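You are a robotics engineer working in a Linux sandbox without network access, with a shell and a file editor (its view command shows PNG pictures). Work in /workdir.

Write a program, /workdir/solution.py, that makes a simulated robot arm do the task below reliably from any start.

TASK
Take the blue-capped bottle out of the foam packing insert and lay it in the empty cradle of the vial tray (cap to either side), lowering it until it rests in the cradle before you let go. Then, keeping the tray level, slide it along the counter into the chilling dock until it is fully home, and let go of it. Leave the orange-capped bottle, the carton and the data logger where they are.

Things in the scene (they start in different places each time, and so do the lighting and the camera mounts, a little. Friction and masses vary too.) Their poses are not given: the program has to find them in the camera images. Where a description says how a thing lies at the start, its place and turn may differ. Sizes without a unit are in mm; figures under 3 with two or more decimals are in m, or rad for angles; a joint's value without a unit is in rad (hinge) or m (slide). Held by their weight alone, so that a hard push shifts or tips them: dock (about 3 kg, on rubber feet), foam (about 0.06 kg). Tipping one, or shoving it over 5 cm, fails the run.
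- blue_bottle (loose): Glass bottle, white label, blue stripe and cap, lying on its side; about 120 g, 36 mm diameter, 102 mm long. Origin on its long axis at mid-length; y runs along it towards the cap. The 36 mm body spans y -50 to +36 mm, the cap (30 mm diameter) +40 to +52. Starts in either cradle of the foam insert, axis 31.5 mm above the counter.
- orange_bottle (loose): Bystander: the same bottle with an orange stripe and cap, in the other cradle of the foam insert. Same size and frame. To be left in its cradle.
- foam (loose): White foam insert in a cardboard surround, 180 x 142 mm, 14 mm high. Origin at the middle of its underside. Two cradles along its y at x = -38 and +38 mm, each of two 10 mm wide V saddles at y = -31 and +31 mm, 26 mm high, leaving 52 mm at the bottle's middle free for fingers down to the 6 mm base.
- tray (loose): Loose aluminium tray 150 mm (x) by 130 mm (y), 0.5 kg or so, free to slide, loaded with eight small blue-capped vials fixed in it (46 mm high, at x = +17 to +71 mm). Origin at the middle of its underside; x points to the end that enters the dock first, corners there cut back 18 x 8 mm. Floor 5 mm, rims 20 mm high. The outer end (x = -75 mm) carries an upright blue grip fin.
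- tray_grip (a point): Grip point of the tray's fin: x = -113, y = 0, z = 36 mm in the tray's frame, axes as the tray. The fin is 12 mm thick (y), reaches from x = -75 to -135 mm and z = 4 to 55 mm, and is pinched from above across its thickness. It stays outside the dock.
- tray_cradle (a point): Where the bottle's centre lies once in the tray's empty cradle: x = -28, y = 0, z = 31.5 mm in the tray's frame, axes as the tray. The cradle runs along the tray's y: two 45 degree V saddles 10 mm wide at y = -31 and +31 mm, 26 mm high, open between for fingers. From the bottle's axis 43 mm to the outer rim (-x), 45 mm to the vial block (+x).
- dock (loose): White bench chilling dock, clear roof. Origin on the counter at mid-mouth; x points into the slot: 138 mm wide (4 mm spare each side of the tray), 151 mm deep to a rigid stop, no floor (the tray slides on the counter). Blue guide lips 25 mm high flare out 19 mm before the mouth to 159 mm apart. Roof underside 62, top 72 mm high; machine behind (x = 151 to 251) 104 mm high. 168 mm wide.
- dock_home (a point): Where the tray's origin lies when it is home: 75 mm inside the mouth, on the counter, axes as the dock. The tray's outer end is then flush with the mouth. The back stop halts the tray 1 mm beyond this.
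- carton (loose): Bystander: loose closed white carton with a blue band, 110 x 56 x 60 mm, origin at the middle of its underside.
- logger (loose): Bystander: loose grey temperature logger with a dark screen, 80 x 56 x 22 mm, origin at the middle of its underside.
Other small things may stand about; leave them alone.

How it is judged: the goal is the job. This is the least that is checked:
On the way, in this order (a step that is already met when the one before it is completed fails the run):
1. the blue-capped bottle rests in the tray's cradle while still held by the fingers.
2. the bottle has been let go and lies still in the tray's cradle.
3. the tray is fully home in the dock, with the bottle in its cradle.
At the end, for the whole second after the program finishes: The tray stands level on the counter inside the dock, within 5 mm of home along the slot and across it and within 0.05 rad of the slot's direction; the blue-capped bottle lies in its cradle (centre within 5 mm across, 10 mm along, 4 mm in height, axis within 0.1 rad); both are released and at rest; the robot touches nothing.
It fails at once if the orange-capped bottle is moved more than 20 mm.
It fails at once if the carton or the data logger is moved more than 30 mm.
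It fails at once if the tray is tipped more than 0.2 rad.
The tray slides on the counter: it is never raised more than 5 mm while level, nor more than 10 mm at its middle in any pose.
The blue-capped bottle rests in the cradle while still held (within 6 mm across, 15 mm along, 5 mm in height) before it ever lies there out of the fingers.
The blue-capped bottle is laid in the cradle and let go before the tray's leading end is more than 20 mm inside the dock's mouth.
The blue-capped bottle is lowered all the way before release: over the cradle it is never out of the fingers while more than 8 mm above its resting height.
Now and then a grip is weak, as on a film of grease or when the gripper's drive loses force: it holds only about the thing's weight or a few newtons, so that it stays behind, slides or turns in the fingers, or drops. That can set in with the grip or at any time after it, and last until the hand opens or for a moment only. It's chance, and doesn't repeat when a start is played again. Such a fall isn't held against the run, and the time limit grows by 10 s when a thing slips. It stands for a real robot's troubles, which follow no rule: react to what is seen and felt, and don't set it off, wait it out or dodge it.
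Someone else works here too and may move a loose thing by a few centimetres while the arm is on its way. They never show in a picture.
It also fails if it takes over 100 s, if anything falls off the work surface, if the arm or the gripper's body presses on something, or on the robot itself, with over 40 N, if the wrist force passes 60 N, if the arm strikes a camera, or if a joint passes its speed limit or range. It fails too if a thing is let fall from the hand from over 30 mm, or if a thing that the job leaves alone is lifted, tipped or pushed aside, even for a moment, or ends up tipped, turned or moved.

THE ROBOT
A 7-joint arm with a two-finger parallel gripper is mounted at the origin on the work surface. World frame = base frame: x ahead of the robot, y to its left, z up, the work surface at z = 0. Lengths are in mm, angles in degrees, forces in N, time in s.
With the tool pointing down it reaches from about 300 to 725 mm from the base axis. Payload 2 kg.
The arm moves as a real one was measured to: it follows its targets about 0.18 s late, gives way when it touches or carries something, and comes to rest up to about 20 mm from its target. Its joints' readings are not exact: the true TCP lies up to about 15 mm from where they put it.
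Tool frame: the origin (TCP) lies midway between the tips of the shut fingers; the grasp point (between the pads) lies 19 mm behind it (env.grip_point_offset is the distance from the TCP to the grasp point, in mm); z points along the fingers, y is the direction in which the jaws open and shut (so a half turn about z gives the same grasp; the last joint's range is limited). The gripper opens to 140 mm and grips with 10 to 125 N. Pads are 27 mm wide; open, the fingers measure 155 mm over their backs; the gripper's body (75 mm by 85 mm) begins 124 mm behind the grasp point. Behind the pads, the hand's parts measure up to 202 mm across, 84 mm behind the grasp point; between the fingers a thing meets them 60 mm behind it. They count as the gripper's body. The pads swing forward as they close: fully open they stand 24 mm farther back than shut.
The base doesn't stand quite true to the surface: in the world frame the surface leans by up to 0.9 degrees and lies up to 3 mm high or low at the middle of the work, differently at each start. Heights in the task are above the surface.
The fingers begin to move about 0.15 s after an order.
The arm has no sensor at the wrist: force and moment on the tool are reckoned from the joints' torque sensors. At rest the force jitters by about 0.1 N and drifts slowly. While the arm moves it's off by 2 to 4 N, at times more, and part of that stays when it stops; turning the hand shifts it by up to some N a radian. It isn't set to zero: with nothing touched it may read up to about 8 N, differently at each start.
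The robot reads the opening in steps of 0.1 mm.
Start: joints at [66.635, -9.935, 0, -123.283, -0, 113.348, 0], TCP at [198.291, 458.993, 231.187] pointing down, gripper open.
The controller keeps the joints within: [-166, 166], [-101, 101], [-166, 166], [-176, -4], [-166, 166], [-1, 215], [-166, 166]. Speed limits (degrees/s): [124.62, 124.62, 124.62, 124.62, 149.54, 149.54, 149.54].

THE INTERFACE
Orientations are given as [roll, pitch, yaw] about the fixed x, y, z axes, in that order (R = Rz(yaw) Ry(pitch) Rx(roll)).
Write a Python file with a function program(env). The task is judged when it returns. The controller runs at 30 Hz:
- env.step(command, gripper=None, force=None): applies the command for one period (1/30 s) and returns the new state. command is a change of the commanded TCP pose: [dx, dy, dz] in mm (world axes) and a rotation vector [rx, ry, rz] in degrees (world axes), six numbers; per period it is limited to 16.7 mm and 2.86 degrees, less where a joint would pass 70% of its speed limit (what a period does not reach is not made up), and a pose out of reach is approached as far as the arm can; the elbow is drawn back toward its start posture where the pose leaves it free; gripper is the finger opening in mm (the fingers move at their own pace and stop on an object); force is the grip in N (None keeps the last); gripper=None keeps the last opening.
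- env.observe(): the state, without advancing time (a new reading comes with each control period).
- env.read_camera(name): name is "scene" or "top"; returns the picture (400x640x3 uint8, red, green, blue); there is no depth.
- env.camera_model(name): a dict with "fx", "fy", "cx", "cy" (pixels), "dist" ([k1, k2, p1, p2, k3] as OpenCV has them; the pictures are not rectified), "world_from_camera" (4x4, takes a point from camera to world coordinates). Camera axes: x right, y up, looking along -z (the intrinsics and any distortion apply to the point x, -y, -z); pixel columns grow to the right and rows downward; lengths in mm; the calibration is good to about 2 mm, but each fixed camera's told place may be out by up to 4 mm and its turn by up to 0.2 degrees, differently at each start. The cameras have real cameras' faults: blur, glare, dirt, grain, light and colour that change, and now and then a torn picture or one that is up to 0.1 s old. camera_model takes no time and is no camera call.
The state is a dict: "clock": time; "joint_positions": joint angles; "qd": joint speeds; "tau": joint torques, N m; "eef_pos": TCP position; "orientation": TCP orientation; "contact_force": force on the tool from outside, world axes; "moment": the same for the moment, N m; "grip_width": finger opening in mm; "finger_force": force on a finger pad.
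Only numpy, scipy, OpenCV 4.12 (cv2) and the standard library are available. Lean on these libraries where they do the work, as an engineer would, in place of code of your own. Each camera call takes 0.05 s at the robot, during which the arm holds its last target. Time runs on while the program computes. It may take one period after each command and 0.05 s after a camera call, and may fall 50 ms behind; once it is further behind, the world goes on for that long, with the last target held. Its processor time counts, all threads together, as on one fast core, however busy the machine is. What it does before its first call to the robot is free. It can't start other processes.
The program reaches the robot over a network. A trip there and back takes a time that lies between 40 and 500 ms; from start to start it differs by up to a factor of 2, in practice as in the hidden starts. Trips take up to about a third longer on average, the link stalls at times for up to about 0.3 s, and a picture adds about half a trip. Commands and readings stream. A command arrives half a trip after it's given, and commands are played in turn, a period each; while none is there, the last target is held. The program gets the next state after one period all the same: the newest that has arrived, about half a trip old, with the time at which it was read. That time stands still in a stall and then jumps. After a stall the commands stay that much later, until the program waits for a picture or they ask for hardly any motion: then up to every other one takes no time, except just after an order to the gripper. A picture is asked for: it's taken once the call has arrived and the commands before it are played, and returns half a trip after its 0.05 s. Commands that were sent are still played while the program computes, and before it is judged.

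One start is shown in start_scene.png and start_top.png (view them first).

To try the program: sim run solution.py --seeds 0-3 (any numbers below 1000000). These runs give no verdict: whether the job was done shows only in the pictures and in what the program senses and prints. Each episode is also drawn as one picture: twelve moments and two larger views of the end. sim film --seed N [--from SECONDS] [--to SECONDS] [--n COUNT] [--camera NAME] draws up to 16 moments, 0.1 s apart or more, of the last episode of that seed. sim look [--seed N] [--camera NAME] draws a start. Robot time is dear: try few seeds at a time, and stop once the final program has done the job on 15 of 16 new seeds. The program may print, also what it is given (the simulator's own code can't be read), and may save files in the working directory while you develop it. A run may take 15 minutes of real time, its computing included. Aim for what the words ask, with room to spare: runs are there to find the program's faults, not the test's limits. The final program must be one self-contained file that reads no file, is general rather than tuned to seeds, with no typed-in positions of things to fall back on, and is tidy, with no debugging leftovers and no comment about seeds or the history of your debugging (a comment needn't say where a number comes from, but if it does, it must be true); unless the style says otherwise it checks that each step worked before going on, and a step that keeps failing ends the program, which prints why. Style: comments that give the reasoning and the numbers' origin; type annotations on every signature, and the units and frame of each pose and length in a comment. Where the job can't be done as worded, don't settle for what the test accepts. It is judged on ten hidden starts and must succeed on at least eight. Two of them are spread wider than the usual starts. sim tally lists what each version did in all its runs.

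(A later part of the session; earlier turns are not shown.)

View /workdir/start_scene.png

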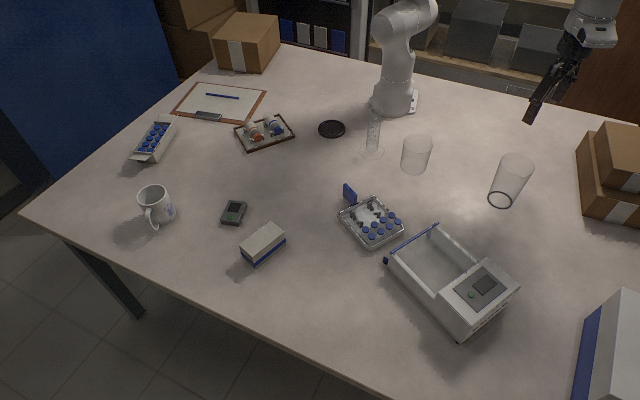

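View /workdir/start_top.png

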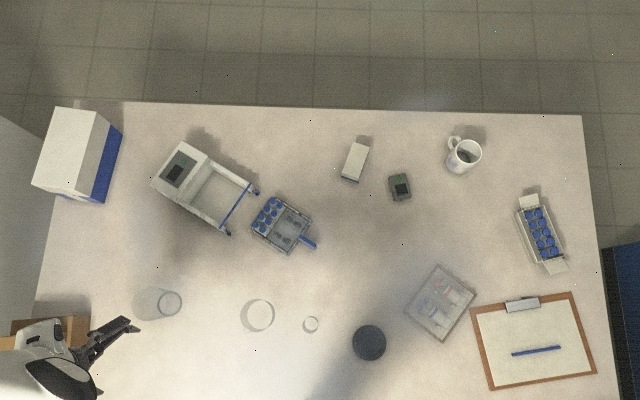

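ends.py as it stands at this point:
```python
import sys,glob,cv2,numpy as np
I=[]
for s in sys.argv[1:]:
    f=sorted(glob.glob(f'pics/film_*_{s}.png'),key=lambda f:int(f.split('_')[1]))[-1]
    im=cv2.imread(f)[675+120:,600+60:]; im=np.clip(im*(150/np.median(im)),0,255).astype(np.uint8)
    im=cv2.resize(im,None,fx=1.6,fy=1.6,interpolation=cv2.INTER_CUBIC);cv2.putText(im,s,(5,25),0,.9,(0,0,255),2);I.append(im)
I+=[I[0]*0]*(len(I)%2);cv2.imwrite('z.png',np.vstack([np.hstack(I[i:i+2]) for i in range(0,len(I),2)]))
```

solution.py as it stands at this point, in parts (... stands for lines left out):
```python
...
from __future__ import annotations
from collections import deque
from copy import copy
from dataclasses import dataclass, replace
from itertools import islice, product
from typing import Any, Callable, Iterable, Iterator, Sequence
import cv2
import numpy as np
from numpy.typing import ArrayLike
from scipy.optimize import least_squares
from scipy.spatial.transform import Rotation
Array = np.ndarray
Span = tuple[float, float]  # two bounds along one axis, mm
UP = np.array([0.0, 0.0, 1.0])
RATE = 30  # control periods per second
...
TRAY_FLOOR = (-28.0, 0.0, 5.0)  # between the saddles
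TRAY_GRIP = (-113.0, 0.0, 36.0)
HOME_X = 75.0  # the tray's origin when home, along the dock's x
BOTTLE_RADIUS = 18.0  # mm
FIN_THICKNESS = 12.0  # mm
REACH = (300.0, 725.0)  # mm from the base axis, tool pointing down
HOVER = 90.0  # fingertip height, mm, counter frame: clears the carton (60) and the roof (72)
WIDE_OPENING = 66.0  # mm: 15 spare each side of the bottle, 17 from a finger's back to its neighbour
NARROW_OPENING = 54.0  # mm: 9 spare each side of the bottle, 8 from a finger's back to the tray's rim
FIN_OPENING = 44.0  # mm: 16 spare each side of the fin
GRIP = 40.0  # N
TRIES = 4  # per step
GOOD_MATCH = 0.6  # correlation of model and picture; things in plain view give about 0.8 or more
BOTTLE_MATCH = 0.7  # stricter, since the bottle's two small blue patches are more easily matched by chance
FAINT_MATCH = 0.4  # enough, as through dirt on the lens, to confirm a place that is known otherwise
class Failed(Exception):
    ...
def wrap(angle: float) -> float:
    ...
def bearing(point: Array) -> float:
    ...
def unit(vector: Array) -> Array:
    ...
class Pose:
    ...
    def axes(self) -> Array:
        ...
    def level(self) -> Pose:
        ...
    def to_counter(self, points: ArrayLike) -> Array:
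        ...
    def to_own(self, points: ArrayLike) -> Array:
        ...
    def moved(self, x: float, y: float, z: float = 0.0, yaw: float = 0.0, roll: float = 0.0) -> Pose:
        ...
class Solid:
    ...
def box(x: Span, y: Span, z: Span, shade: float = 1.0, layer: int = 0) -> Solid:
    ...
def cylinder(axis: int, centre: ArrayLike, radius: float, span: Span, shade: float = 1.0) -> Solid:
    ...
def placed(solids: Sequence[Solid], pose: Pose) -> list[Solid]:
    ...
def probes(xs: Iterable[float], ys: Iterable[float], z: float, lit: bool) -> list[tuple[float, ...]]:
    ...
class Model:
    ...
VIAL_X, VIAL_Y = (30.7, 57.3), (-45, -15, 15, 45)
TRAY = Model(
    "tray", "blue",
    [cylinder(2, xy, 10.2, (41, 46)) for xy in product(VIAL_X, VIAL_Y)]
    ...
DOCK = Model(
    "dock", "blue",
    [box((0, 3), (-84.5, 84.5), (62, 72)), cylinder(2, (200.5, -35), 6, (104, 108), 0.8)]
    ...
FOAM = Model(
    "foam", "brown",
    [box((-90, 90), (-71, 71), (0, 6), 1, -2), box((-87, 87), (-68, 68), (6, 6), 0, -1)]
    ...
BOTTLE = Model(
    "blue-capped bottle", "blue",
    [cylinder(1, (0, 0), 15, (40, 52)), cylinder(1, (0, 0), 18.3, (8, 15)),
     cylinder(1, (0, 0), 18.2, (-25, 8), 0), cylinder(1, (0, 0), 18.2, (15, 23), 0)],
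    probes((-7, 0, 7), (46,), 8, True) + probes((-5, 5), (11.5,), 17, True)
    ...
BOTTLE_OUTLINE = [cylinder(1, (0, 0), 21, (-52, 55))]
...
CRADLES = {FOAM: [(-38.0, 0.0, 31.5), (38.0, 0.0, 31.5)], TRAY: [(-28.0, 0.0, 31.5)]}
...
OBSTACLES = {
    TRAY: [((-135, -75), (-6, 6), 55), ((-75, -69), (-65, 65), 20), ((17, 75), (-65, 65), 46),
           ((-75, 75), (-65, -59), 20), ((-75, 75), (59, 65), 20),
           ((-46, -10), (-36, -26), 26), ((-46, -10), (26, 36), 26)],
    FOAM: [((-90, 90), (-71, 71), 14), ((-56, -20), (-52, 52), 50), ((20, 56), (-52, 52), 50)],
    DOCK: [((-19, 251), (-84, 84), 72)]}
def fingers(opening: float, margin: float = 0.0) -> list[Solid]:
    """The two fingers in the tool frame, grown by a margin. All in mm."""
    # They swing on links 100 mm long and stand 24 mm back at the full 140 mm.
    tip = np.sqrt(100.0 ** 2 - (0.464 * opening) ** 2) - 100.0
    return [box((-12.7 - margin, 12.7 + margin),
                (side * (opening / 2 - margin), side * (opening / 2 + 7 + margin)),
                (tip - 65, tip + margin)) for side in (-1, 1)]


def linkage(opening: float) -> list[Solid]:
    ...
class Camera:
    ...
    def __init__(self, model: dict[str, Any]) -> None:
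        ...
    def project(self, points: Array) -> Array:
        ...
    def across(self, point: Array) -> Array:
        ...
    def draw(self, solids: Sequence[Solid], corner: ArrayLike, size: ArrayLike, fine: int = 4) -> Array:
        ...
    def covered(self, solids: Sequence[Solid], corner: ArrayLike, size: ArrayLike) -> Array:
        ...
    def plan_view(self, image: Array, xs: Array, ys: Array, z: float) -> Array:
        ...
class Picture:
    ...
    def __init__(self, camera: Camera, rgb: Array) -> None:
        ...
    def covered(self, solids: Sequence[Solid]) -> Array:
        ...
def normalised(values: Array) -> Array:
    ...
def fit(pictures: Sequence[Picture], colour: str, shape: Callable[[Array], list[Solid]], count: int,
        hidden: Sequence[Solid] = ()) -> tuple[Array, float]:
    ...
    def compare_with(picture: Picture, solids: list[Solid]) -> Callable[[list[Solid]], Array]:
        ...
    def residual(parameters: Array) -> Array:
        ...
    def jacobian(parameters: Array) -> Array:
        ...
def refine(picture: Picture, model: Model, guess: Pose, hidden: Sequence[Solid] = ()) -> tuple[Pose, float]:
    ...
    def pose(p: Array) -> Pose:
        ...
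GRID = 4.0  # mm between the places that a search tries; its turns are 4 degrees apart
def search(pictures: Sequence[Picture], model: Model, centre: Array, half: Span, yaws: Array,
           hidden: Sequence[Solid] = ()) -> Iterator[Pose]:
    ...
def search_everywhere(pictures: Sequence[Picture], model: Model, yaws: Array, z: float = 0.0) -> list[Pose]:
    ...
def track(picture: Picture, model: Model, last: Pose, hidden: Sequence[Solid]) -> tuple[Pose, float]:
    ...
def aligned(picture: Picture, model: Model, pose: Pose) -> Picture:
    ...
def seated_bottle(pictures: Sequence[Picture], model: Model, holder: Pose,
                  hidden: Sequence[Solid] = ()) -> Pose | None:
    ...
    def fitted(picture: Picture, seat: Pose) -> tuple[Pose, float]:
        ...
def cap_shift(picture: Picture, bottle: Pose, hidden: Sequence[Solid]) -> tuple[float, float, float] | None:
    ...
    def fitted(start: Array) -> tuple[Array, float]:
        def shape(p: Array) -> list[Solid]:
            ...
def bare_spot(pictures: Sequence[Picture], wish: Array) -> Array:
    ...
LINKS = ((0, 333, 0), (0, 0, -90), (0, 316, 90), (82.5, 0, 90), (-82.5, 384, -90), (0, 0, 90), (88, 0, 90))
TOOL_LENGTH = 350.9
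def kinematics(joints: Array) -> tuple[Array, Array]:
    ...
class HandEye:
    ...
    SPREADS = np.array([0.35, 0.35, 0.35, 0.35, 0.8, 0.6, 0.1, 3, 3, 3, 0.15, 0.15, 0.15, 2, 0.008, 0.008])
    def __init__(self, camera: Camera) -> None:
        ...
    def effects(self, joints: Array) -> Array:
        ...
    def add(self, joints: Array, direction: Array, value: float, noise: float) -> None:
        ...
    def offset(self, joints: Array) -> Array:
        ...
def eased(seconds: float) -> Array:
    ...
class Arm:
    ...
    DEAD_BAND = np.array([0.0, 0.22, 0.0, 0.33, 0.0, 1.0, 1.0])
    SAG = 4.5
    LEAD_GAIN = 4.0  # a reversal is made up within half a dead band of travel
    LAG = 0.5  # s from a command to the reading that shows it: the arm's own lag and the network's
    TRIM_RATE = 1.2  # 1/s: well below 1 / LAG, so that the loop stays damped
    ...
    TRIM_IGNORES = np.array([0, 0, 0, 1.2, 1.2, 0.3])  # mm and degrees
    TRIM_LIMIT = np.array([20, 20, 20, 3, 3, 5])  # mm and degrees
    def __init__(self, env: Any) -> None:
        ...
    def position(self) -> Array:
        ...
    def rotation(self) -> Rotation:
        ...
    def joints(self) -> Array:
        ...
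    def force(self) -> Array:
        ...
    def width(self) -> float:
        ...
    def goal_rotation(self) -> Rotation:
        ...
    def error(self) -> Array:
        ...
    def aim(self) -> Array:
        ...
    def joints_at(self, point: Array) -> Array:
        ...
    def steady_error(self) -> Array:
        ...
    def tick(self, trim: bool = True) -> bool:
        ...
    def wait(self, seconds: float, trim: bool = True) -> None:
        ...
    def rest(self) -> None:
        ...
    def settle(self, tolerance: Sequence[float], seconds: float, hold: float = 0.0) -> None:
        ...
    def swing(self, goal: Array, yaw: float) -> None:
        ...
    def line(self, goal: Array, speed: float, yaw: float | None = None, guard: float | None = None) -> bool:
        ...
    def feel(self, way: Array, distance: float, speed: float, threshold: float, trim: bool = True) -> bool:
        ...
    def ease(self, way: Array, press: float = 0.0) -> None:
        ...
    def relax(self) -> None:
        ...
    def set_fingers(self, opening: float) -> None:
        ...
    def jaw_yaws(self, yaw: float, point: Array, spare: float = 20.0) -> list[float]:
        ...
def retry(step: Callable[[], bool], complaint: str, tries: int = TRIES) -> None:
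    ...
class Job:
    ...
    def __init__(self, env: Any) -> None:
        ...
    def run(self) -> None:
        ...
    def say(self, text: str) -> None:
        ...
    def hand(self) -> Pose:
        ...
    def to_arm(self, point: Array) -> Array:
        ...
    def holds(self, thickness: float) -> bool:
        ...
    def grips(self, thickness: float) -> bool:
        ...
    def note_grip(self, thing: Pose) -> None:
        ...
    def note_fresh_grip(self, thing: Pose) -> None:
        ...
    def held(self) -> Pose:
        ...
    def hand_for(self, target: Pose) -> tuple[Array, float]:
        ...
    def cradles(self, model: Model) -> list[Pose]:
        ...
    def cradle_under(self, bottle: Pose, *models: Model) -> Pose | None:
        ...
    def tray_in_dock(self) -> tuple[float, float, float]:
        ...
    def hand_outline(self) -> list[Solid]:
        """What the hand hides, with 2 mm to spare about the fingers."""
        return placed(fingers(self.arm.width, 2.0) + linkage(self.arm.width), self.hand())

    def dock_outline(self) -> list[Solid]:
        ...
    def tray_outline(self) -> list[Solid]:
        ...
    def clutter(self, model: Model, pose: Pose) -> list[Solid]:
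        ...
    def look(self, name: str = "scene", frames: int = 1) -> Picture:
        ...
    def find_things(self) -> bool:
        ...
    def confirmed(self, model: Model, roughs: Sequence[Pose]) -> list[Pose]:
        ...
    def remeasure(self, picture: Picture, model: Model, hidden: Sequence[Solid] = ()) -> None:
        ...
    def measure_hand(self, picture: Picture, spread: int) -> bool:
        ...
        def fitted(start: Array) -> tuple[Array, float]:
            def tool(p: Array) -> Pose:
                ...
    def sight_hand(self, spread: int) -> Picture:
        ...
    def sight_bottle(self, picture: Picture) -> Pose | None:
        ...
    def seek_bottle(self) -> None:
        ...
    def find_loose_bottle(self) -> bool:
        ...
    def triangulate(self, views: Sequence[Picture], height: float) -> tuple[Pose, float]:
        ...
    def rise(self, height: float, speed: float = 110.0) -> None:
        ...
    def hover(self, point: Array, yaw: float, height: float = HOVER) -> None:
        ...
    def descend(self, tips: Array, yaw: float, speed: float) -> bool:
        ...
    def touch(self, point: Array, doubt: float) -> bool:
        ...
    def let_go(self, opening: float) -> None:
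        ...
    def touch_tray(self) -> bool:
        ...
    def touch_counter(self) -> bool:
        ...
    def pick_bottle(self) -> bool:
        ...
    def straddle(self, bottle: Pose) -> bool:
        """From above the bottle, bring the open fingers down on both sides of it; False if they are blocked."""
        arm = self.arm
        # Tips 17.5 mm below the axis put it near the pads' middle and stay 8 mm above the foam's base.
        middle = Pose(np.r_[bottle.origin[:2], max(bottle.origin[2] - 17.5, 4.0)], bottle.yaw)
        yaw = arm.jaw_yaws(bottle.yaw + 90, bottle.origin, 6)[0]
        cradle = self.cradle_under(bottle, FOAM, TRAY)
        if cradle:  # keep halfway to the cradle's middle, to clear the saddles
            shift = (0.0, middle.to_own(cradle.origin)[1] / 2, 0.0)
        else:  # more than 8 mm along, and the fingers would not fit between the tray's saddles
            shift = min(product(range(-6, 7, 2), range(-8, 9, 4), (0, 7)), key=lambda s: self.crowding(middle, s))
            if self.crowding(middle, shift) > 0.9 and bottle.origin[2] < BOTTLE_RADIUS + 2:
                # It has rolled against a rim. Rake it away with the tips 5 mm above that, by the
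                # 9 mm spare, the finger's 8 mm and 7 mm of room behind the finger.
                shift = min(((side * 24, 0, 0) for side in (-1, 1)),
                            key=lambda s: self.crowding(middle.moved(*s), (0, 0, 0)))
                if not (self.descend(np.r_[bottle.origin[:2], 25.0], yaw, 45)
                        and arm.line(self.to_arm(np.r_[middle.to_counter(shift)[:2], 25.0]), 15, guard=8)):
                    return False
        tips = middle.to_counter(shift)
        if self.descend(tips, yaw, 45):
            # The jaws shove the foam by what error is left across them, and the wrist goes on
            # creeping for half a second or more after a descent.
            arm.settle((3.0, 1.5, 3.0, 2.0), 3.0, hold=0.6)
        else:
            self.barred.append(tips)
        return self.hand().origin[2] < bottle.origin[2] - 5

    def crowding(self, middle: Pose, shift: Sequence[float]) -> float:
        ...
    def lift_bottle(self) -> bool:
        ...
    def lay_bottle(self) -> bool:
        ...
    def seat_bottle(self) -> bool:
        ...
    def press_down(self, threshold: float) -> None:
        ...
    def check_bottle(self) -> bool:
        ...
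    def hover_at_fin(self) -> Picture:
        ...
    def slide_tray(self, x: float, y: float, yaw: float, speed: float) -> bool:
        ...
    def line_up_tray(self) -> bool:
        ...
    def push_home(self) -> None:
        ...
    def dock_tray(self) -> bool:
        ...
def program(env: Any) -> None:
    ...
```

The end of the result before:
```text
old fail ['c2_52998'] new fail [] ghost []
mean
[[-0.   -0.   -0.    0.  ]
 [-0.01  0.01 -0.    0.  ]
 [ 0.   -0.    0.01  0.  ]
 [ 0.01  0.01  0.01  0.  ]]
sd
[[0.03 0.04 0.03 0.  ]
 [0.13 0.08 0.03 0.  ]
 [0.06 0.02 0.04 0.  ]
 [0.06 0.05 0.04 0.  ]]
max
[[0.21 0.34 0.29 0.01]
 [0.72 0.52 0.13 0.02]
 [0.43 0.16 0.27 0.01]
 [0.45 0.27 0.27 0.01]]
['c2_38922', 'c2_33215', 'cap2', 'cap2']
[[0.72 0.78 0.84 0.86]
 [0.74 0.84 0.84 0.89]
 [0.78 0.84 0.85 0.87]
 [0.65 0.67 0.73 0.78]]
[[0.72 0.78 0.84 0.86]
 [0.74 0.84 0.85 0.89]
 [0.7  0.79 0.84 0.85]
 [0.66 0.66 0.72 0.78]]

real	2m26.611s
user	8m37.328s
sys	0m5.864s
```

```bash
cd /workdir && cat solution.py tail.py > dev.py; for s in 433 301; do sim run dev.py --seeds $s; done
```

```text
seed 433: ran (65.68 s, 4.07 s of it while the program computed)
  peaks (forces smoothed over 0.04 s; joint_speed as a share of its limit): {'wrist_N': 10.57, 'joint_speed': 0.64}
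  printed:
      1.1 s  tray at [535.  53.] mm, 63.8 degrees
      1.1 s  dock at [563. 174.] mm, 64.2 degrees
      1.1 s  foam at [ 540. -273.] mm, 13.3 degrees
      1.1 s  blue-capped bottle at [ 578. -266.] mm, 13.3 degrees
      6.7      hand True [525.  24. 124.] [-2.3  8.6 -1.2]
               track tray [-0. -0.] -0.0 0.75
      8.5      descend True wander [2.1 1.6]
     13.4      hand True [ 553. -115.   16.] [ 1.  -0.2  0.1]
     15.4 s  the fingertips are [-0.9  8.1 -2.4] mm from their reading
     17.3      hand True [ 572. -267.   88.] [ 0.5  0.2 -0. ]
               track foam [-0.2 -0.2] 0.3 0.95
     20.2      descend True wander [1.6 2.2]
     23.3      gripped err [-0.2 -0.1 -0.1] [-0.4 -0.  -0.2] 33.9 40
               cap None
     25.1 s  bottle lifted
               track tray [1. 0.] -0.1 0.8
     31.1      descend True wander [4.1 2. ]
               cap [ 3.5 -3.2  2. ]
     32.9 s  bottle down: hand 1.2 mm high, cap -3.2 mm along and 2.0 mm aside
     36.7      hand True [487. -44.  91.] [ 0.1  0.1 -0. ]
               track tray [-0.1 -0.6] -0.3 0.78
               track dock [-0.2  1.3] -0.0 0.48
               track foam [3.  0.5] -0.7 0.96
               track tray [0.  0.4] 0.3 0.74
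     42.5 s  the bottle is at [524.  29.  32.] mm
     42.5 s  the bottle lies [0. 0. 0.] mm from the cradle's middle
     46.8      hand True [482. -51.  88.] [ 0. -0.  0.]
               track tray [-0. -0.] -0.0 0.76
               track dock [ 0.3 -2.6] 0.1 0.48
     48.7      descend True wander [0.6 2.8]
     50.9      gripped err [-1.3 -0.1 -0.2] [ 0.1 -0.1 -0.4] 10.8 40
               track tray [ 0. -2.] -2.4 0.78
               track dock [-0.   0.7] -0.2 0.44
     53.1 s  lined up: -104.0, -9.1 mm, -2.7 degrees in the dock's frame
               track tray [-0.1  2.1] 0.7 0.76
               track dock [-0.6  1.7] -0.2 0.36
               track dock [ 0.1 -0.2] 0.0 0.52
     55.1 s  lined up: -104.2, 0.4 mm, 0.4 degrees in the dock's frame
     63.9      hand True [547. 138.  90.] [-0.4 -1.2  0. ]
               track tray [-1.5  0.1] -0.8 0.72
               track dock [-0.2 -0.2] 0.0 0.53
     63.9 s  let go: the tray is -2.0 mm along, 0.2 mm across and -1.1 degrees from home
     63.9 s  the bottle cannot be made out under the dock's roof
    DONE
    saved 28
seed 433 drawn, picture: /workdir/pics/film_147_433.png
1 run
seed 301: ran (62.88 s, 2.46 s of it while the program computed)
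  peaks (forces smoothed over 0.04 s; joint_speed as a share of its limit): {'wrist_N': 9.44, 'joint_speed': 0.65}
  printed:
      1.1 s  tray at [548.  80.] mm, 51.9 degrees
      1.1 s  dock at [607. 183.] mm, 67.3 degrees
      1.1 s  foam at [ 433. -348.] mm, 11.2 degrees
      1.1 s  blue-capped bottle at [ 396. -357.] mm, 11.2 degrees
      6.2      hand True [533.  54. 124.] [-2.5  9.7 -0.8]
               track tray [0. 0.] 0.0 0.94
      9.3      descend True wander [4.1 5.8]
     15.0      hand True [ 421. -173.   23.] [ 1.   1.3 -0.6]
     17.1 s  the fingertips are [ 0.8  9.8 -1.5] mm from their reading
     19.2      hand True [ 392. -355.   88.] [ 0.9  0.2 -0.2]
               track foam [-0.  0.] -0.0 0.77
     21.6      descend True wander [1.5 0.3]
     23.1      gripped err [ 1.1 -1.4  1.1] [-0.1 -0.7 -0.3] 34.0 39
     27.6 s  no firm grip on the bottle: letting go
     30.2      hand True [ 394. -354.   90.] [-0.  -0.3  0. ]
               track foam [ 1.5 -0.1] -0.8 0.78
     32.5      descend True wander [0.9 0.5]
     33.9      gripped err [ 0.1 -0.4  1.5] [-0.9 -0.7 -0.4] 34.0 39
               cap [1.1 0.6 0.9]
     35.8 s  bottle lifted
               track tray [0.4 0.2] -0.0 0.94
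     41.3      descend True wander [4.2 3.3]
               cap [3.5 3.8 0.5]
     43.3 s  bottle down: hand 1.0 mm high, cap 3.8 mm along and 0.5 mm aside
     47.1      hand True [479.  -6.  91.] [0.2 0.4 0. ]
               track tray [-0.5 -0.2] 0.1 0.94
               track dock [0. 0.] 0.0 0.95
     47.1 s  the bottle lies [-0.  -2.8  0. ] mm from the cradle's middle
     48.7      descend True wander [3.2 4.4]
     50.7      gripped err [-0.4  0.6 -1.3] [ 0.1 -0.7 -0.3] 10.8 39
               track tray [ 0.8 -6.4] -1.3 0.93
               track dock [-0.3  0.2] -0.1 0.95
     53.2 s  lined up: -116.0, -4.7 mm, -1.3 degrees in the dock's frame
     61.2      hand True [592. 148.  92.] [ 0.8 -0.  -0.1]
               track tray [-2.8 -0.6] -0.5 0.93
               track dock [ 0.8 -0.7] 0.2 0.92
     61.2 s  let go: the tray is -1.4 mm along, -0.9 mm across and -0.9 degrees from home
    DONE
    saved 29
seed 301 drawn, picture: /workdir/pics/film_148_301.png
1 run
```

```bash
cd /workdir && md5sum solution.py; sim run solution.py --seeds 500-505 | grep -v "drawn\|printed\| degrees$"; python3 ends.py 500 501 502 503 504 505; sim tally | tail -1
```

View /workdir/z.png

```text
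21016c76dff70b3912e8f41b88ca5b2a  solution.py
seed 500: ran (54.65 s, 3.0 s of it while the program computed)
  peaks (forces smoothed over 0.04 s; joint_speed as a share of its limit): {'wrist_N': 9.77, 'joint_speed': 0.49}
     17.9 s  the fingertips are [-0.9  7.4 -1.4] mm from their reading
     25.8 s  bottle lifted
     35.2 s  bottle down: hand -0.3 mm high, cap 5.5 mm along and 0.6 mm aside
     39.1 s  the bottle lies [-0.  -4.1  0. ] mm from the cradle's middle
     44.6 s  lined up: -110.8, -4.2 mm, -1.1 degrees in the dock's frame
     53.0 s  let go: the tray is -1.1 mm along, -1.8 mm across and -0.8 degrees from home
    done
seed 501: ran (71.3 s, 3.46 s of it while the program computed)
  peaks (forces smoothed over 0.04 s; joint_speed as a share of its limit): {'wrist_N': 9.5, 'joint_speed': 0.49}
     17.3 s  the fingertips are [-0.5  3.4 -1.7] mm from their reading
     25.9 s  no firm grip on the bottle: letting go
     33.3 s  no firm grip on the bottle: letting go
     40.9 s  bottle lifted
     51.8 s  bottle down: hand 0.4 mm high, cap 5.7 mm along and 0.0 mm aside
     55.6 s  the bottle lies [ 0.  -4.8  0. ] mm from the cradle's middle
     61.1 s  lined up: -112.4, -3.1 mm, -1.0 degrees in the dock's frame
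     69.8 s  let go: the tray is -1.0 mm along, -0.4 mm across and -0.7 degrees from home
    done
seed 502: ran (54.98 s, 3.01 s of it while the program computed)
  peaks (forces smoothed over 0.04 s; joint_speed as a share of its limit): {'wrist_N': 11.35, 'joint_speed': 0.65}
     16.9 s  the fingertips are [ 2.3  3.  -1. ] mm from their reading
     25.5 s  bottle lifted
     33.1 s  bottle down: hand 0.9 mm high, cap 5.9 mm along and 0.1 mm aside
     37.0 s  the bottle lies [-0.  -4.2  0. ] mm from the cradle's middle
     43.5 s  lined up: -115.6, -11.3 mm, -1.7 degrees in the dock's frame
     44.9 s  lined up: -108.9, -0.1 mm, -0.3 degrees in the dock's frame
     53.4 s  let go: the tray is -0.3 mm along, 0.3 mm across and -0.8 degrees from home
    done
seed 503: ran (52.78 s, 2.96 s of it while the program computed)
  peaks (forces smoothed over 0.04 s; joint_speed as a share of its limit): {'wrist_N': 10.8, 'joint_speed': 0.64}
     16.4 s  the fingertips are [-4.   7.5 -2.3] mm from their reading
     24.5 s  bottle lifted
     31.8 s  bottle down: hand 1.9 mm high, cap -2.2 mm along and 0.4 mm aside
     35.5 s  the bottle lies [-0.   2.4  0. ] mm from the cradle's middle
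     41.5 s  lined up: -106.9, -9.5 mm, -1.7 degrees in the dock's frame
     42.5 s  lined up: -106.0, -1.4 mm, 0.2 degrees in the dock's frame
     51.2 s  let go: the tray is -0.3 mm along, 1.3 mm across and -0.5 degrees from home
    done
seed 504: ran (53.87 s, 3.17 s of it while the program computed)
  peaks (forces smoothed over 0.04 s; joint_speed as a share of its limit): {'wrist_N': 15.6, 'joint_speed': 0.64}
     17.6 s  the fingertips are [ 0.4  9.1 -0.1] mm from their reading
     25.0 s  bottle lifted
     32.4 s  bottle down: hand 0.2 mm high, cap 6.3 mm along and 0.1 mm aside
     36.1 s  the bottle lies [-0.  -4.6  0. ] mm from the cradle's middle
     42.5 s  lined up: -113.7, -8.8 mm, -2.0 degrees in the dock's frame
     43.7 s  lined up: -109.2, -3.6 mm, -0.5 degrees in the dock's frame
     52.2 s  let go: the tray is -0.7 mm along, 1.9 mm across and -0.4 degrees from home
    done
seed 505: ran (61.45 s, 2.94 s of it while the program computed)
  peaks (forces smoothed over 0.04 s; joint_speed as a share of its limit): {'wrist_N': 10.3, 'joint_speed': 0.49}
     17.9 s  the fingertips are [-11.1   1.9  -3.9] mm from their reading
     25.6 s  no firm grip on the bottle: letting go
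     32.6 s  bottle lifted
     42.1 s  bottle down: hand -0.2 mm high, cap 1.9 mm along and 0.3 mm aside
     45.9 s  the bottle lies [-0.  -0.9  0. ] mm from the cradle's middle
     51.4 s  lined up: -109.8, -2.0 mm, -1.3 degrees in the dock's frame
     59.8 s  let go: the tray is -0.3 mm along, -2.6 mm across and -0.8 degrees from home
    done
6 run
version 27, solution.py as it stands: 6 runs, on seeds 500-505; peak wrist force 16 N, highest fall 0 mm, largest shift of a thing to be left alone 9 mm
```

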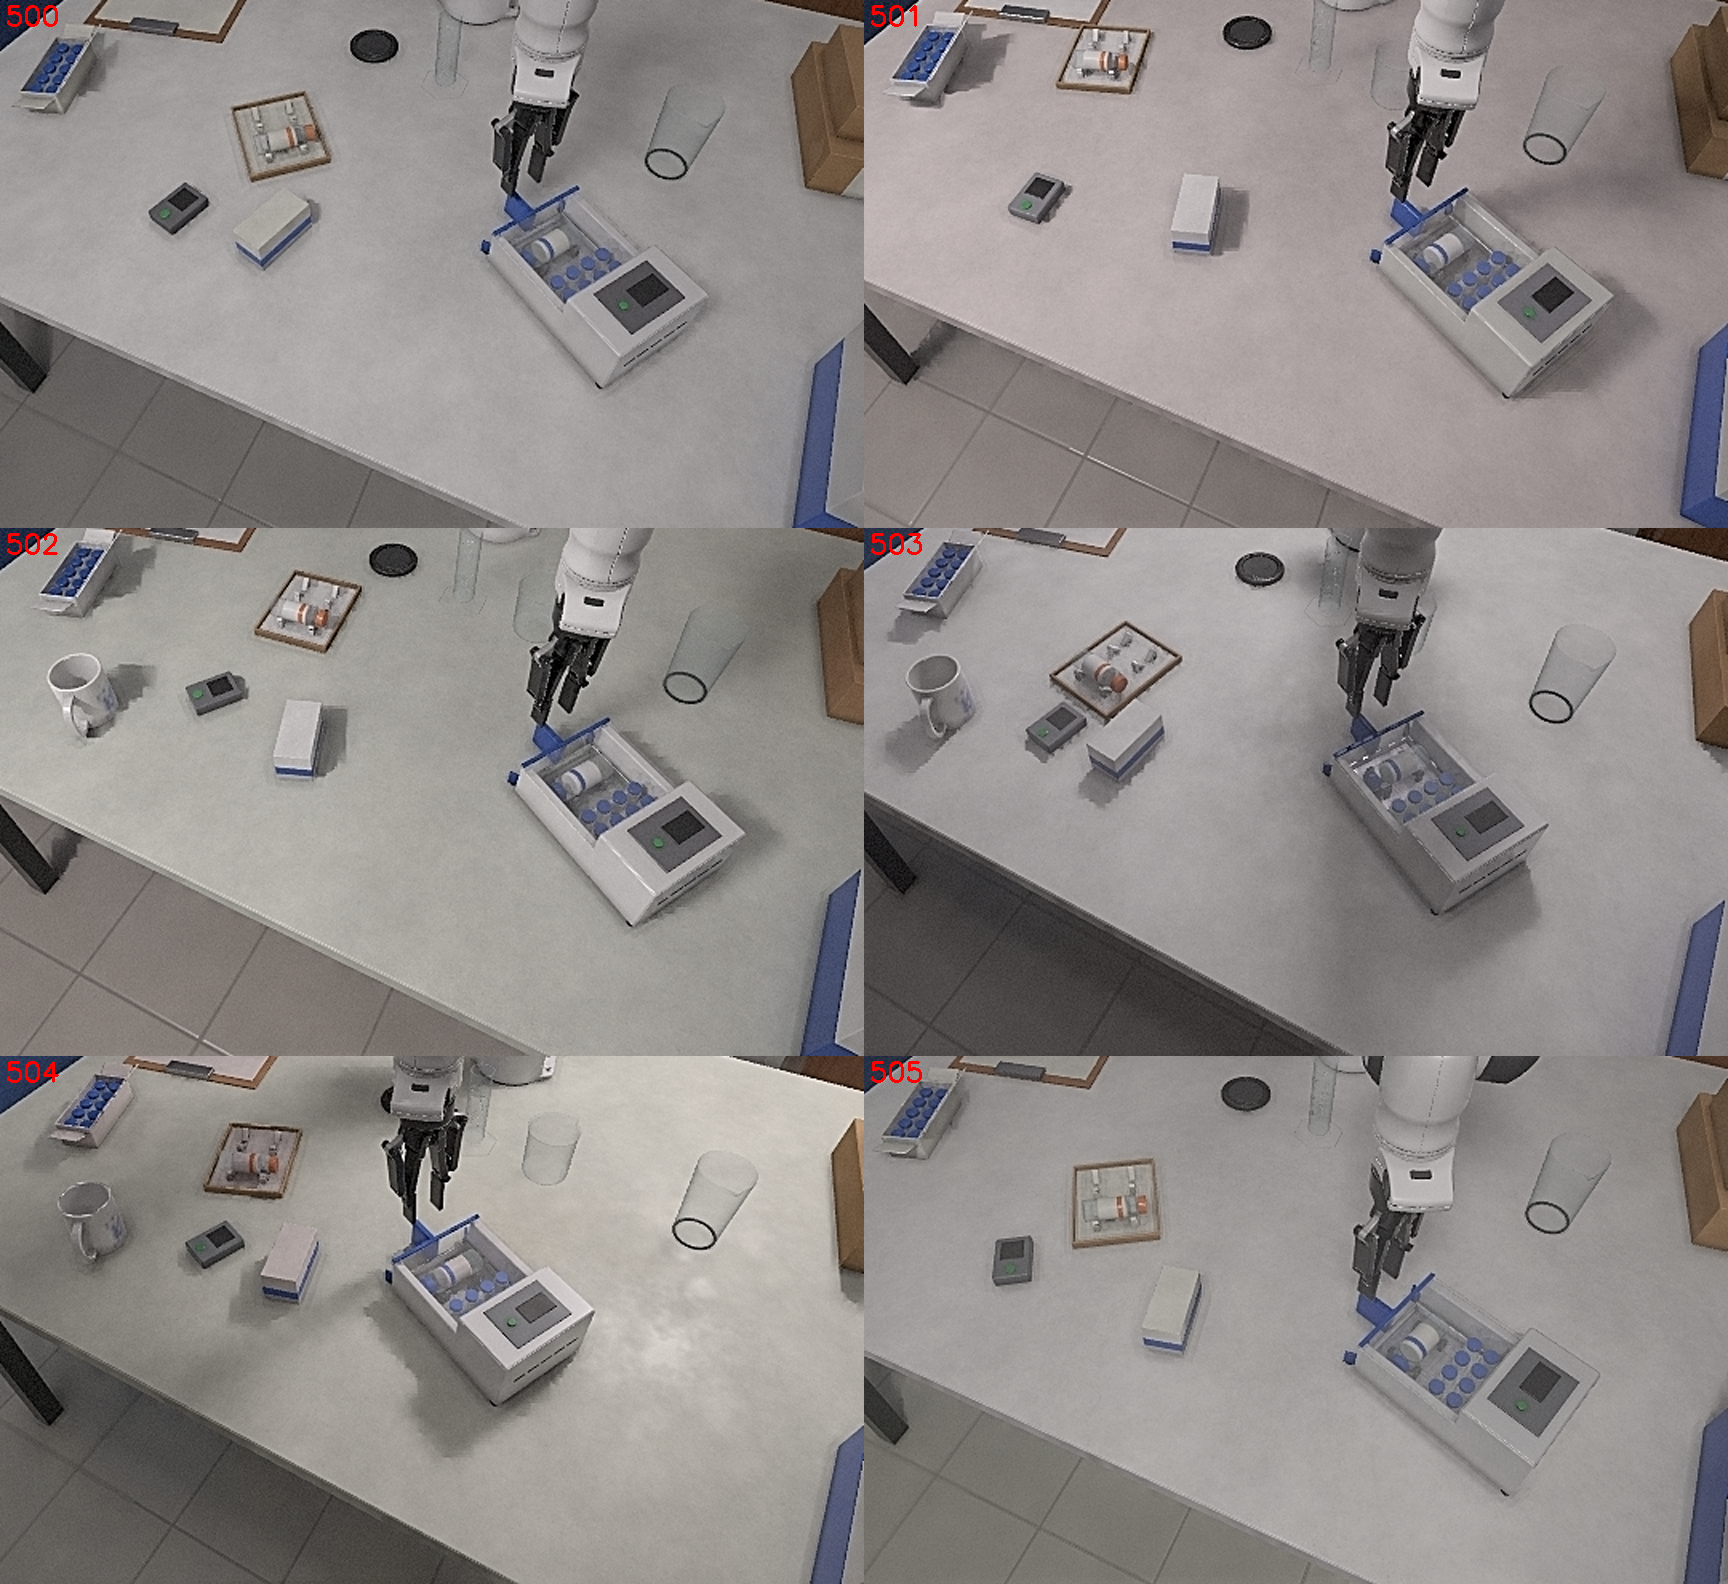

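```bash
cd /workdir && sim film --seed 501 --from 22.5 --to 34.5 --n 16 --camera scene && python3 - <<'E'
import cv2,glob,os,numpy as np
f=max(glob.glob('pics/part_*_501.png'),key=os.path.getmtime);im=cv2.imread(f);print(im.shape);cv2.imwrite('z.png',cv2.resize(im,None,fx=1.3,fy=1.3,interpolation=cv2.INTER_CUBIC))
E
```

View /workdir/z.png

```text
picture: /workdir/pics/part_1_501.png
(900, 1200, 3)
```

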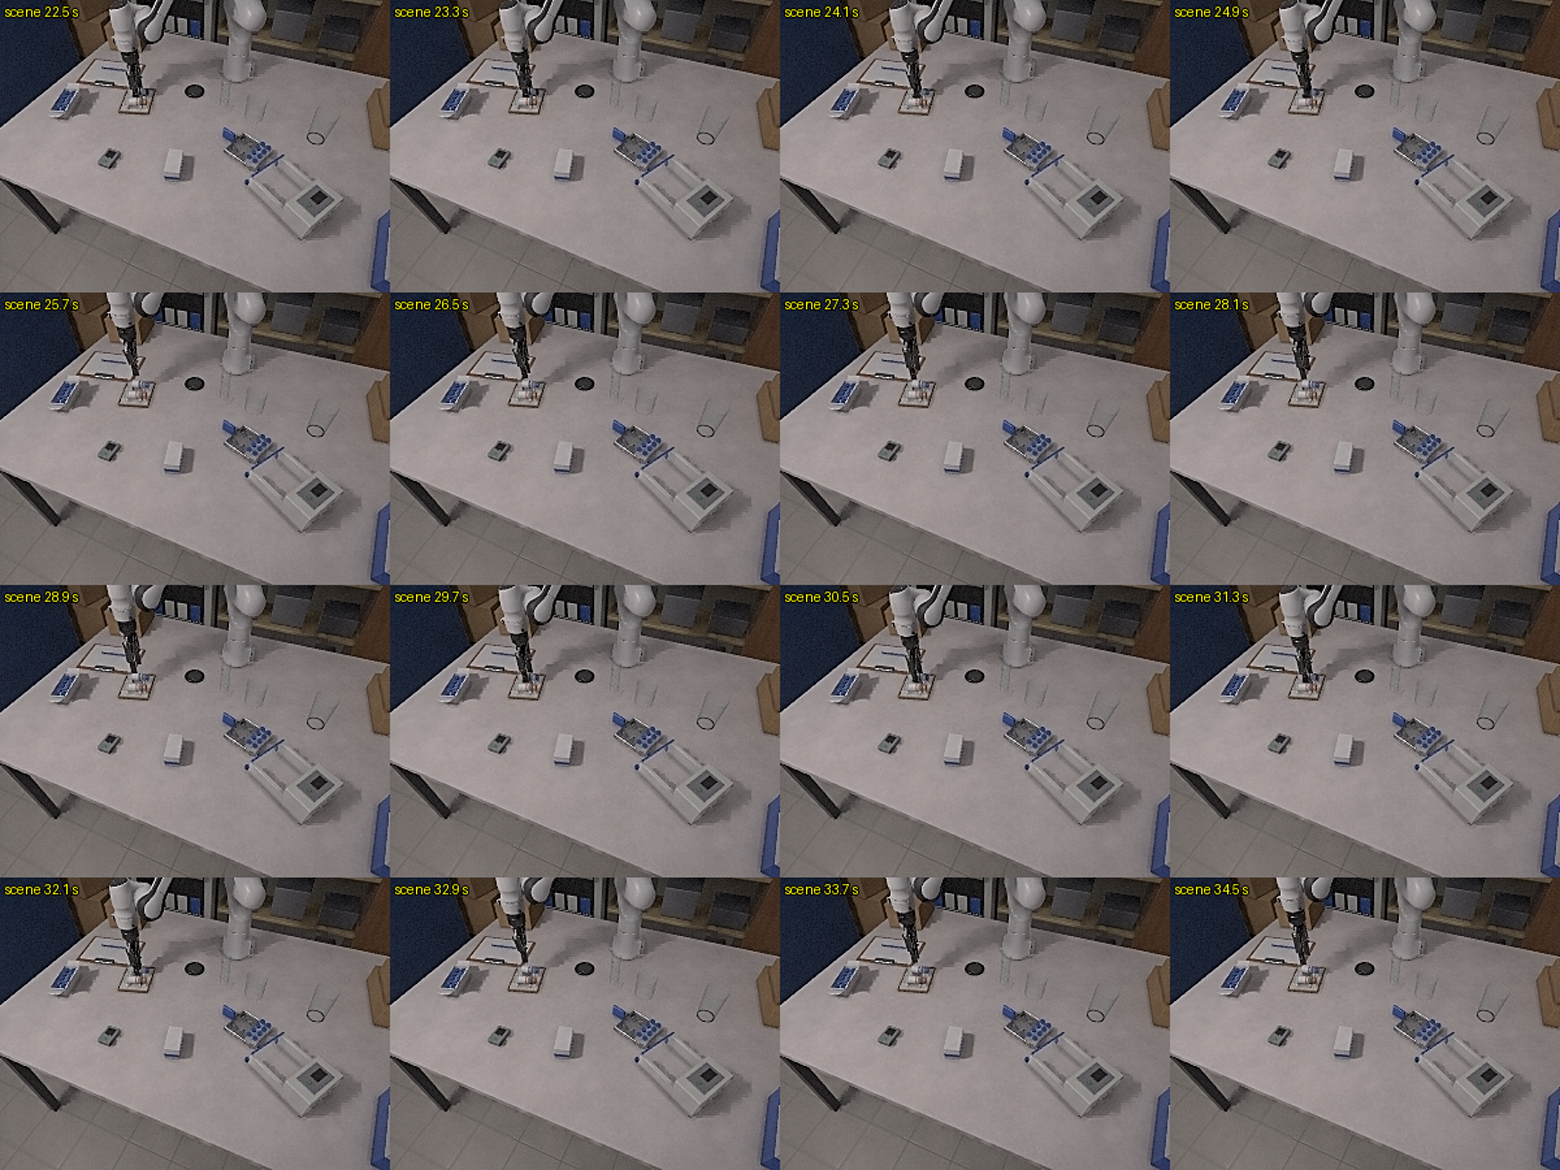

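```bash
cd /workdir && export OMP_NUM_THREADS=1; cat > bias.py <<'E'
import solution as S, numpy as np, pickle, sys
np.set_printoptions(precision=1,suppress=True)
rows=[]
for k in (11,13,14,15,16,17,19,20,21,22,23,24,26,27,28,29):
    log,pics,ms,mt=pickle.load(open(f'd/run{k}.pkl','rb'));cam=S.Camera(ms)
    sc=[p for p in pics if p[0]=='scene'];clk=np.array([l[0]['clock'] for l in log])
    i=next(i for i,l in enumerate(log) if l[4]==0 and log[i-1][4]==66 and i>10)
    n=next(n for n in range(i,len(log)) if log[n][0]['grip_width']<36)
    aft=[p for p in sc if p[2]['clock']>clk[n]];at=aft[0][3]
    F=S.Pose(*at['foam']);B=S.Pose(*at['blue-capped bottle'])
    hid=lambda P:[s for c in S.CRADLES[S.FOAM] for s in S.placed(S.BOTTLE_OUTLINE,P.moved(*c))]
    V0=S.Picture(cam,np.median([p[1] for p in sc[:3]],0).astype(np.uint8))
    a=S.refine(V0,S.FOAM,F,hid(F))[0];b=S.refine(S.Picture(cam,np.median([p[1] for p in sc[-3:]],0).astype(np.uint8)),S.FOAM,a,hid(a))[0]
    u=S.unit((cam.position-B.origin)*[1,1,0]);j=B.axes[:,0]*np.sign(B.axes[:,0]@u)
    loc=a.to_own(B.origin);sh=(b.to_counter(loc)-B.origin)@j
    fr=(S.refine(V0,S.BOTTLE,B)[0].origin-B.origin)@j
    servo=(log[n+3][0]['eef_pos']-log[n][1])@j
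    grips=sum(l[4]==0 and log[m-1][4] in(66,54) for m,l in enumerate(log) if m>10)
    o=f"{k} grips {grips} u.j {u@j:.2f} shove {sh:5.1f} servo {servo:5.1f} bottle-vs-foam {fr:5.1f} elev {np.degrees(np.arcsin(S.unit(cam.position-B.origin)[2])):.0f}"
    r=[m for m,l in enumerate(log) if l[4]==54 and log[m-1][4]<40]
    if r and grips==1:
        r=r[0];p=[p for p in sc if p[2]['clock']>clk[r]][1][3];T=[q for q in sc if q[2]['clock']<clk[r]][-1][3];T=S.Pose(*T['tray']);B2=S.Pose(*p['blue-capped bottle']);ax=B2.axes[:,1]
        c=T.to_counter([-28,0,31.5]);ut=S.unit((cam.position-c)*[1,1,0]);e=(B2.origin-c)@ax;sv=(log[r-3][0]['eef_pos']-log[r-3][1])@ax
        o+=f" | ut.a {ut@ax:.2f} uf.a {u@B.axes[:,1]:.2f} along {e:.1f} servo {sv:.1f}";rows.append((ut@ax,u@B.axes[:,1],e-sv))
    print(o)
R=np.array(rows);A=np.c_[R[:,0]-R[:,1],np.ones(len(R))];print(np.linalg.lstsq(A,R[:,2],rcond=None)[0],np.linalg.lstsq(A[:,:1],R[:,2],rcond=None)[0],cam.position)
E
python3 bias.py
```

```text
11 grips 1 u.j 0.45 shove   1.4 servo   1.2 bottle-vs-foam  -1.1 elev 37 | ut.a 0.81 uf.a 0.89 along 2.7 servo 1.4
13 grips 1 u.j 0.64 shove   0.0 servo   0.3 bottle-vs-foam   1.3 elev 46 | ut.a 0.35 uf.a 0.77 along -1.6 servo 0.5
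14 grips 1 u.j 0.49 shove   0.0 servo  -0.1 bottle-vs-foam   0.2 elev 45 | ut.a 0.46 uf.a 0.87 along 4.0 servo -0.5
15 grips 1 u.j 0.87 shove   2.0 servo   1.9 bottle-vs-foam   0.0 elev 43 | ut.a 0.83 uf.a 0.49 along 1.5 servo 2.1
16 grips 1 u.j 0.82 shove   2.6 servo   0.4 bottle-vs-foam  -1.0 elev 46 | ut.a 0.82 uf.a 0.57 along 0.2 servo 1.2
17 grips 1 u.j 0.78 shove   0.0 servo   0.1 bottle-vs-foam   1.7 elev 45 | ut.a 0.29 uf.a 0.63 along 1.8 servo 0.5
19 grips 2 u.j 0.78 shove  -0.1 servo  -0.1 bottle-vs-foam   0.0 elev 46
20 grips 1 u.j 0.93 shove   0.0 servo   0.5 bottle-vs-foam   4.7 elev 43 | ut.a 0.61 uf.a 0.37 along 2.3 servo 1.3
21 grips 2 u.j 0.64 shove   0.0 servo   0.3 bottle-vs-foam   1.3 elev 46
22 grips 1 u.j 0.59 shove   0.6 servo  -0.2 bottle-vs-foam  -0.1 elev 39
23 grips 2 u.j 0.45 shove   2.9 servo   0.1 bottle-vs-foam   0.1 elev 41
24 grips 3 u.j 0.58 shove   1.1 servo  -0.5 bottle-vs-foam   0.2 elev 39
26 grips 1 u.j 0.73 shove   1.4 servo   0.5 bottle-vs-foam   0.0 elev 41 | ut.a 0.77 uf.a 0.69 along 2.9 servo 0.8
27 grips 2 u.j 0.72 shove   0.0 servo   1.2 bottle-vs-foam  -0.5 elev 42
28 grips 1 u.j 0.88 shove   2.6 servo   0.0 bottle-vs-foam   0.5 elev 44 | ut.a 0.67 uf.a 0.47 along 0.0 servo -0.4
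29 grips 2 u.j 0.90 shove   2.0 servo   1.4 bottle-vs-foam   2.1 elev 38
[-1.9  0.7] [-2.] [1253.   296.3  869.2]
```

```bash
cd /workdir && export OMP_NUM_THREADS=1; cp solution.py v6.py; cat > p16.py <<'E'
s=open('solution.py').read()
def R(a,b):
    global s
    assert s.count(a)==1,(s.count(a),a)
    s=s.replace(a,b)
R('''    # They swing on links 100 mm long and stand 24 mm back at the full 140 mm.
    tip = np.sqrt(100.0 ** 2 - (0.464 * opening) ** 2) - 100.0
''','''    # They swing on links 100 mm long and stand 24 mm back at the full 140 mm. They are drawn
    # 1.3 mm short: that centres the jaws, going by which way trial grips nudged the foam.
    tip = np.sqrt(100.0 ** 2 - (0.464 * opening) ** 2) - 100.0 - 1.3
''')
R('''        if cradle:  # keep halfway to the cradle's middle, to clear the saddles
            shift = (0.0, middle.to_own(cradle.origin)[1] / 2, 0.0)
''','''        if cradle:
            # Across, a failed grip has nudged the foam to where the jaws really shut: aiming at the
            # first place again keeps such nudges from adding up. Along, keep halfway to the cradle's
            # middle, to clear the saddles.
            aside, along, _ = middle.to_own(self.first_bottle.origin)
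            shift = (aside if abs(aside) < 6 and abs(along) < 25 else 0.0, middle.to_own(cradle.origin)[1] / 2, 0.0)
''')
R('''"""What the hand hides, with 2 mm to spare about the fingers."""''','''"""What the hand hides, with a margin about the fingers."""''')
open('solution.py','w').write(s)
E
python3 p16.py; cat > f3.py <<'E'
class Job(Job):
    # test rig: grip N times without lifting, and report how far the foam has gone after each
    def lift_bottle(s): return False
    def say(s,t): pass
    def run(s):
        s.arm.opening=0.;s.arm.tick();s.find_things();s.touch_tray();s.touch_counter();F=s.at[FOAM];B=s.at[BOTTLE]
        u=unit((s.cameras['scene'].position-B.origin)*[1,1,0]);j=B.axes[:,0]*np.sign(B.axes[:,0]@u)
        for i in range(NG):
            s.pick_bottle();s.arm.rest();s.remeasure(s.look(frames=3),FOAM)
            print('shove',round((s.at[FOAM].to_counter(F.to_own(B.origin))-B.origin)@j,1),'yaw',round(s.at[FOAM].yaw-F.yaw,1))
E
(cat solution.py f3.py; echo NG=3) > devf.py; sim run devf.py --seeds 501 | grep "seed\|shove"; (cat solution.py f3.py; echo NG=1) > devf.py; sim run devf.py --seeds 20,21,23,27,28 | grep "ran\|shove"; sim tally | tail -3
```

```text
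seed 501: ran (41.64 s, 2.72 s of it while the program computed)
    shove 1.4 yaw -0.7
    shove 0.3 yaw -1.3
    shove 0.6 yaw -1.7
seed 501 drawn, picture: /workdir/pics/film_155_501.png
seed 20: ran (28.17 s, 2.42 s of it while the program computed)
    shove 2.0 yaw -0.8
seed 21: ran (30.86 s, 2.34 s of it while the program computed)
    shove -0.7 yaw -0.2
seed 23: ran (28.89 s, 2.07 s of it while the program computed)
    shove -0.5 yaw -0.6
seed 27: ran (30.81 s, 2.55 s of it while the program computed)
    shove 3.3 yaw -0.7
seed 28: ran (29.81 s, 2.08 s of it while the program computed)
    shove 0.1 yaw 0.2
version 28, devf.py: 1 runs, on seeds 501; peak wrist force 12 N, highest fall 0 mm, largest shift of a thing to be left alone 3 mm
version 29, devf.py: 5 runs, on seeds 20-21,23,27-28; peak wrist force 13 N, highest fall 0 mm, largest shift of a thing to be left alone 4 mm
The program as it stands hasn't run.
```

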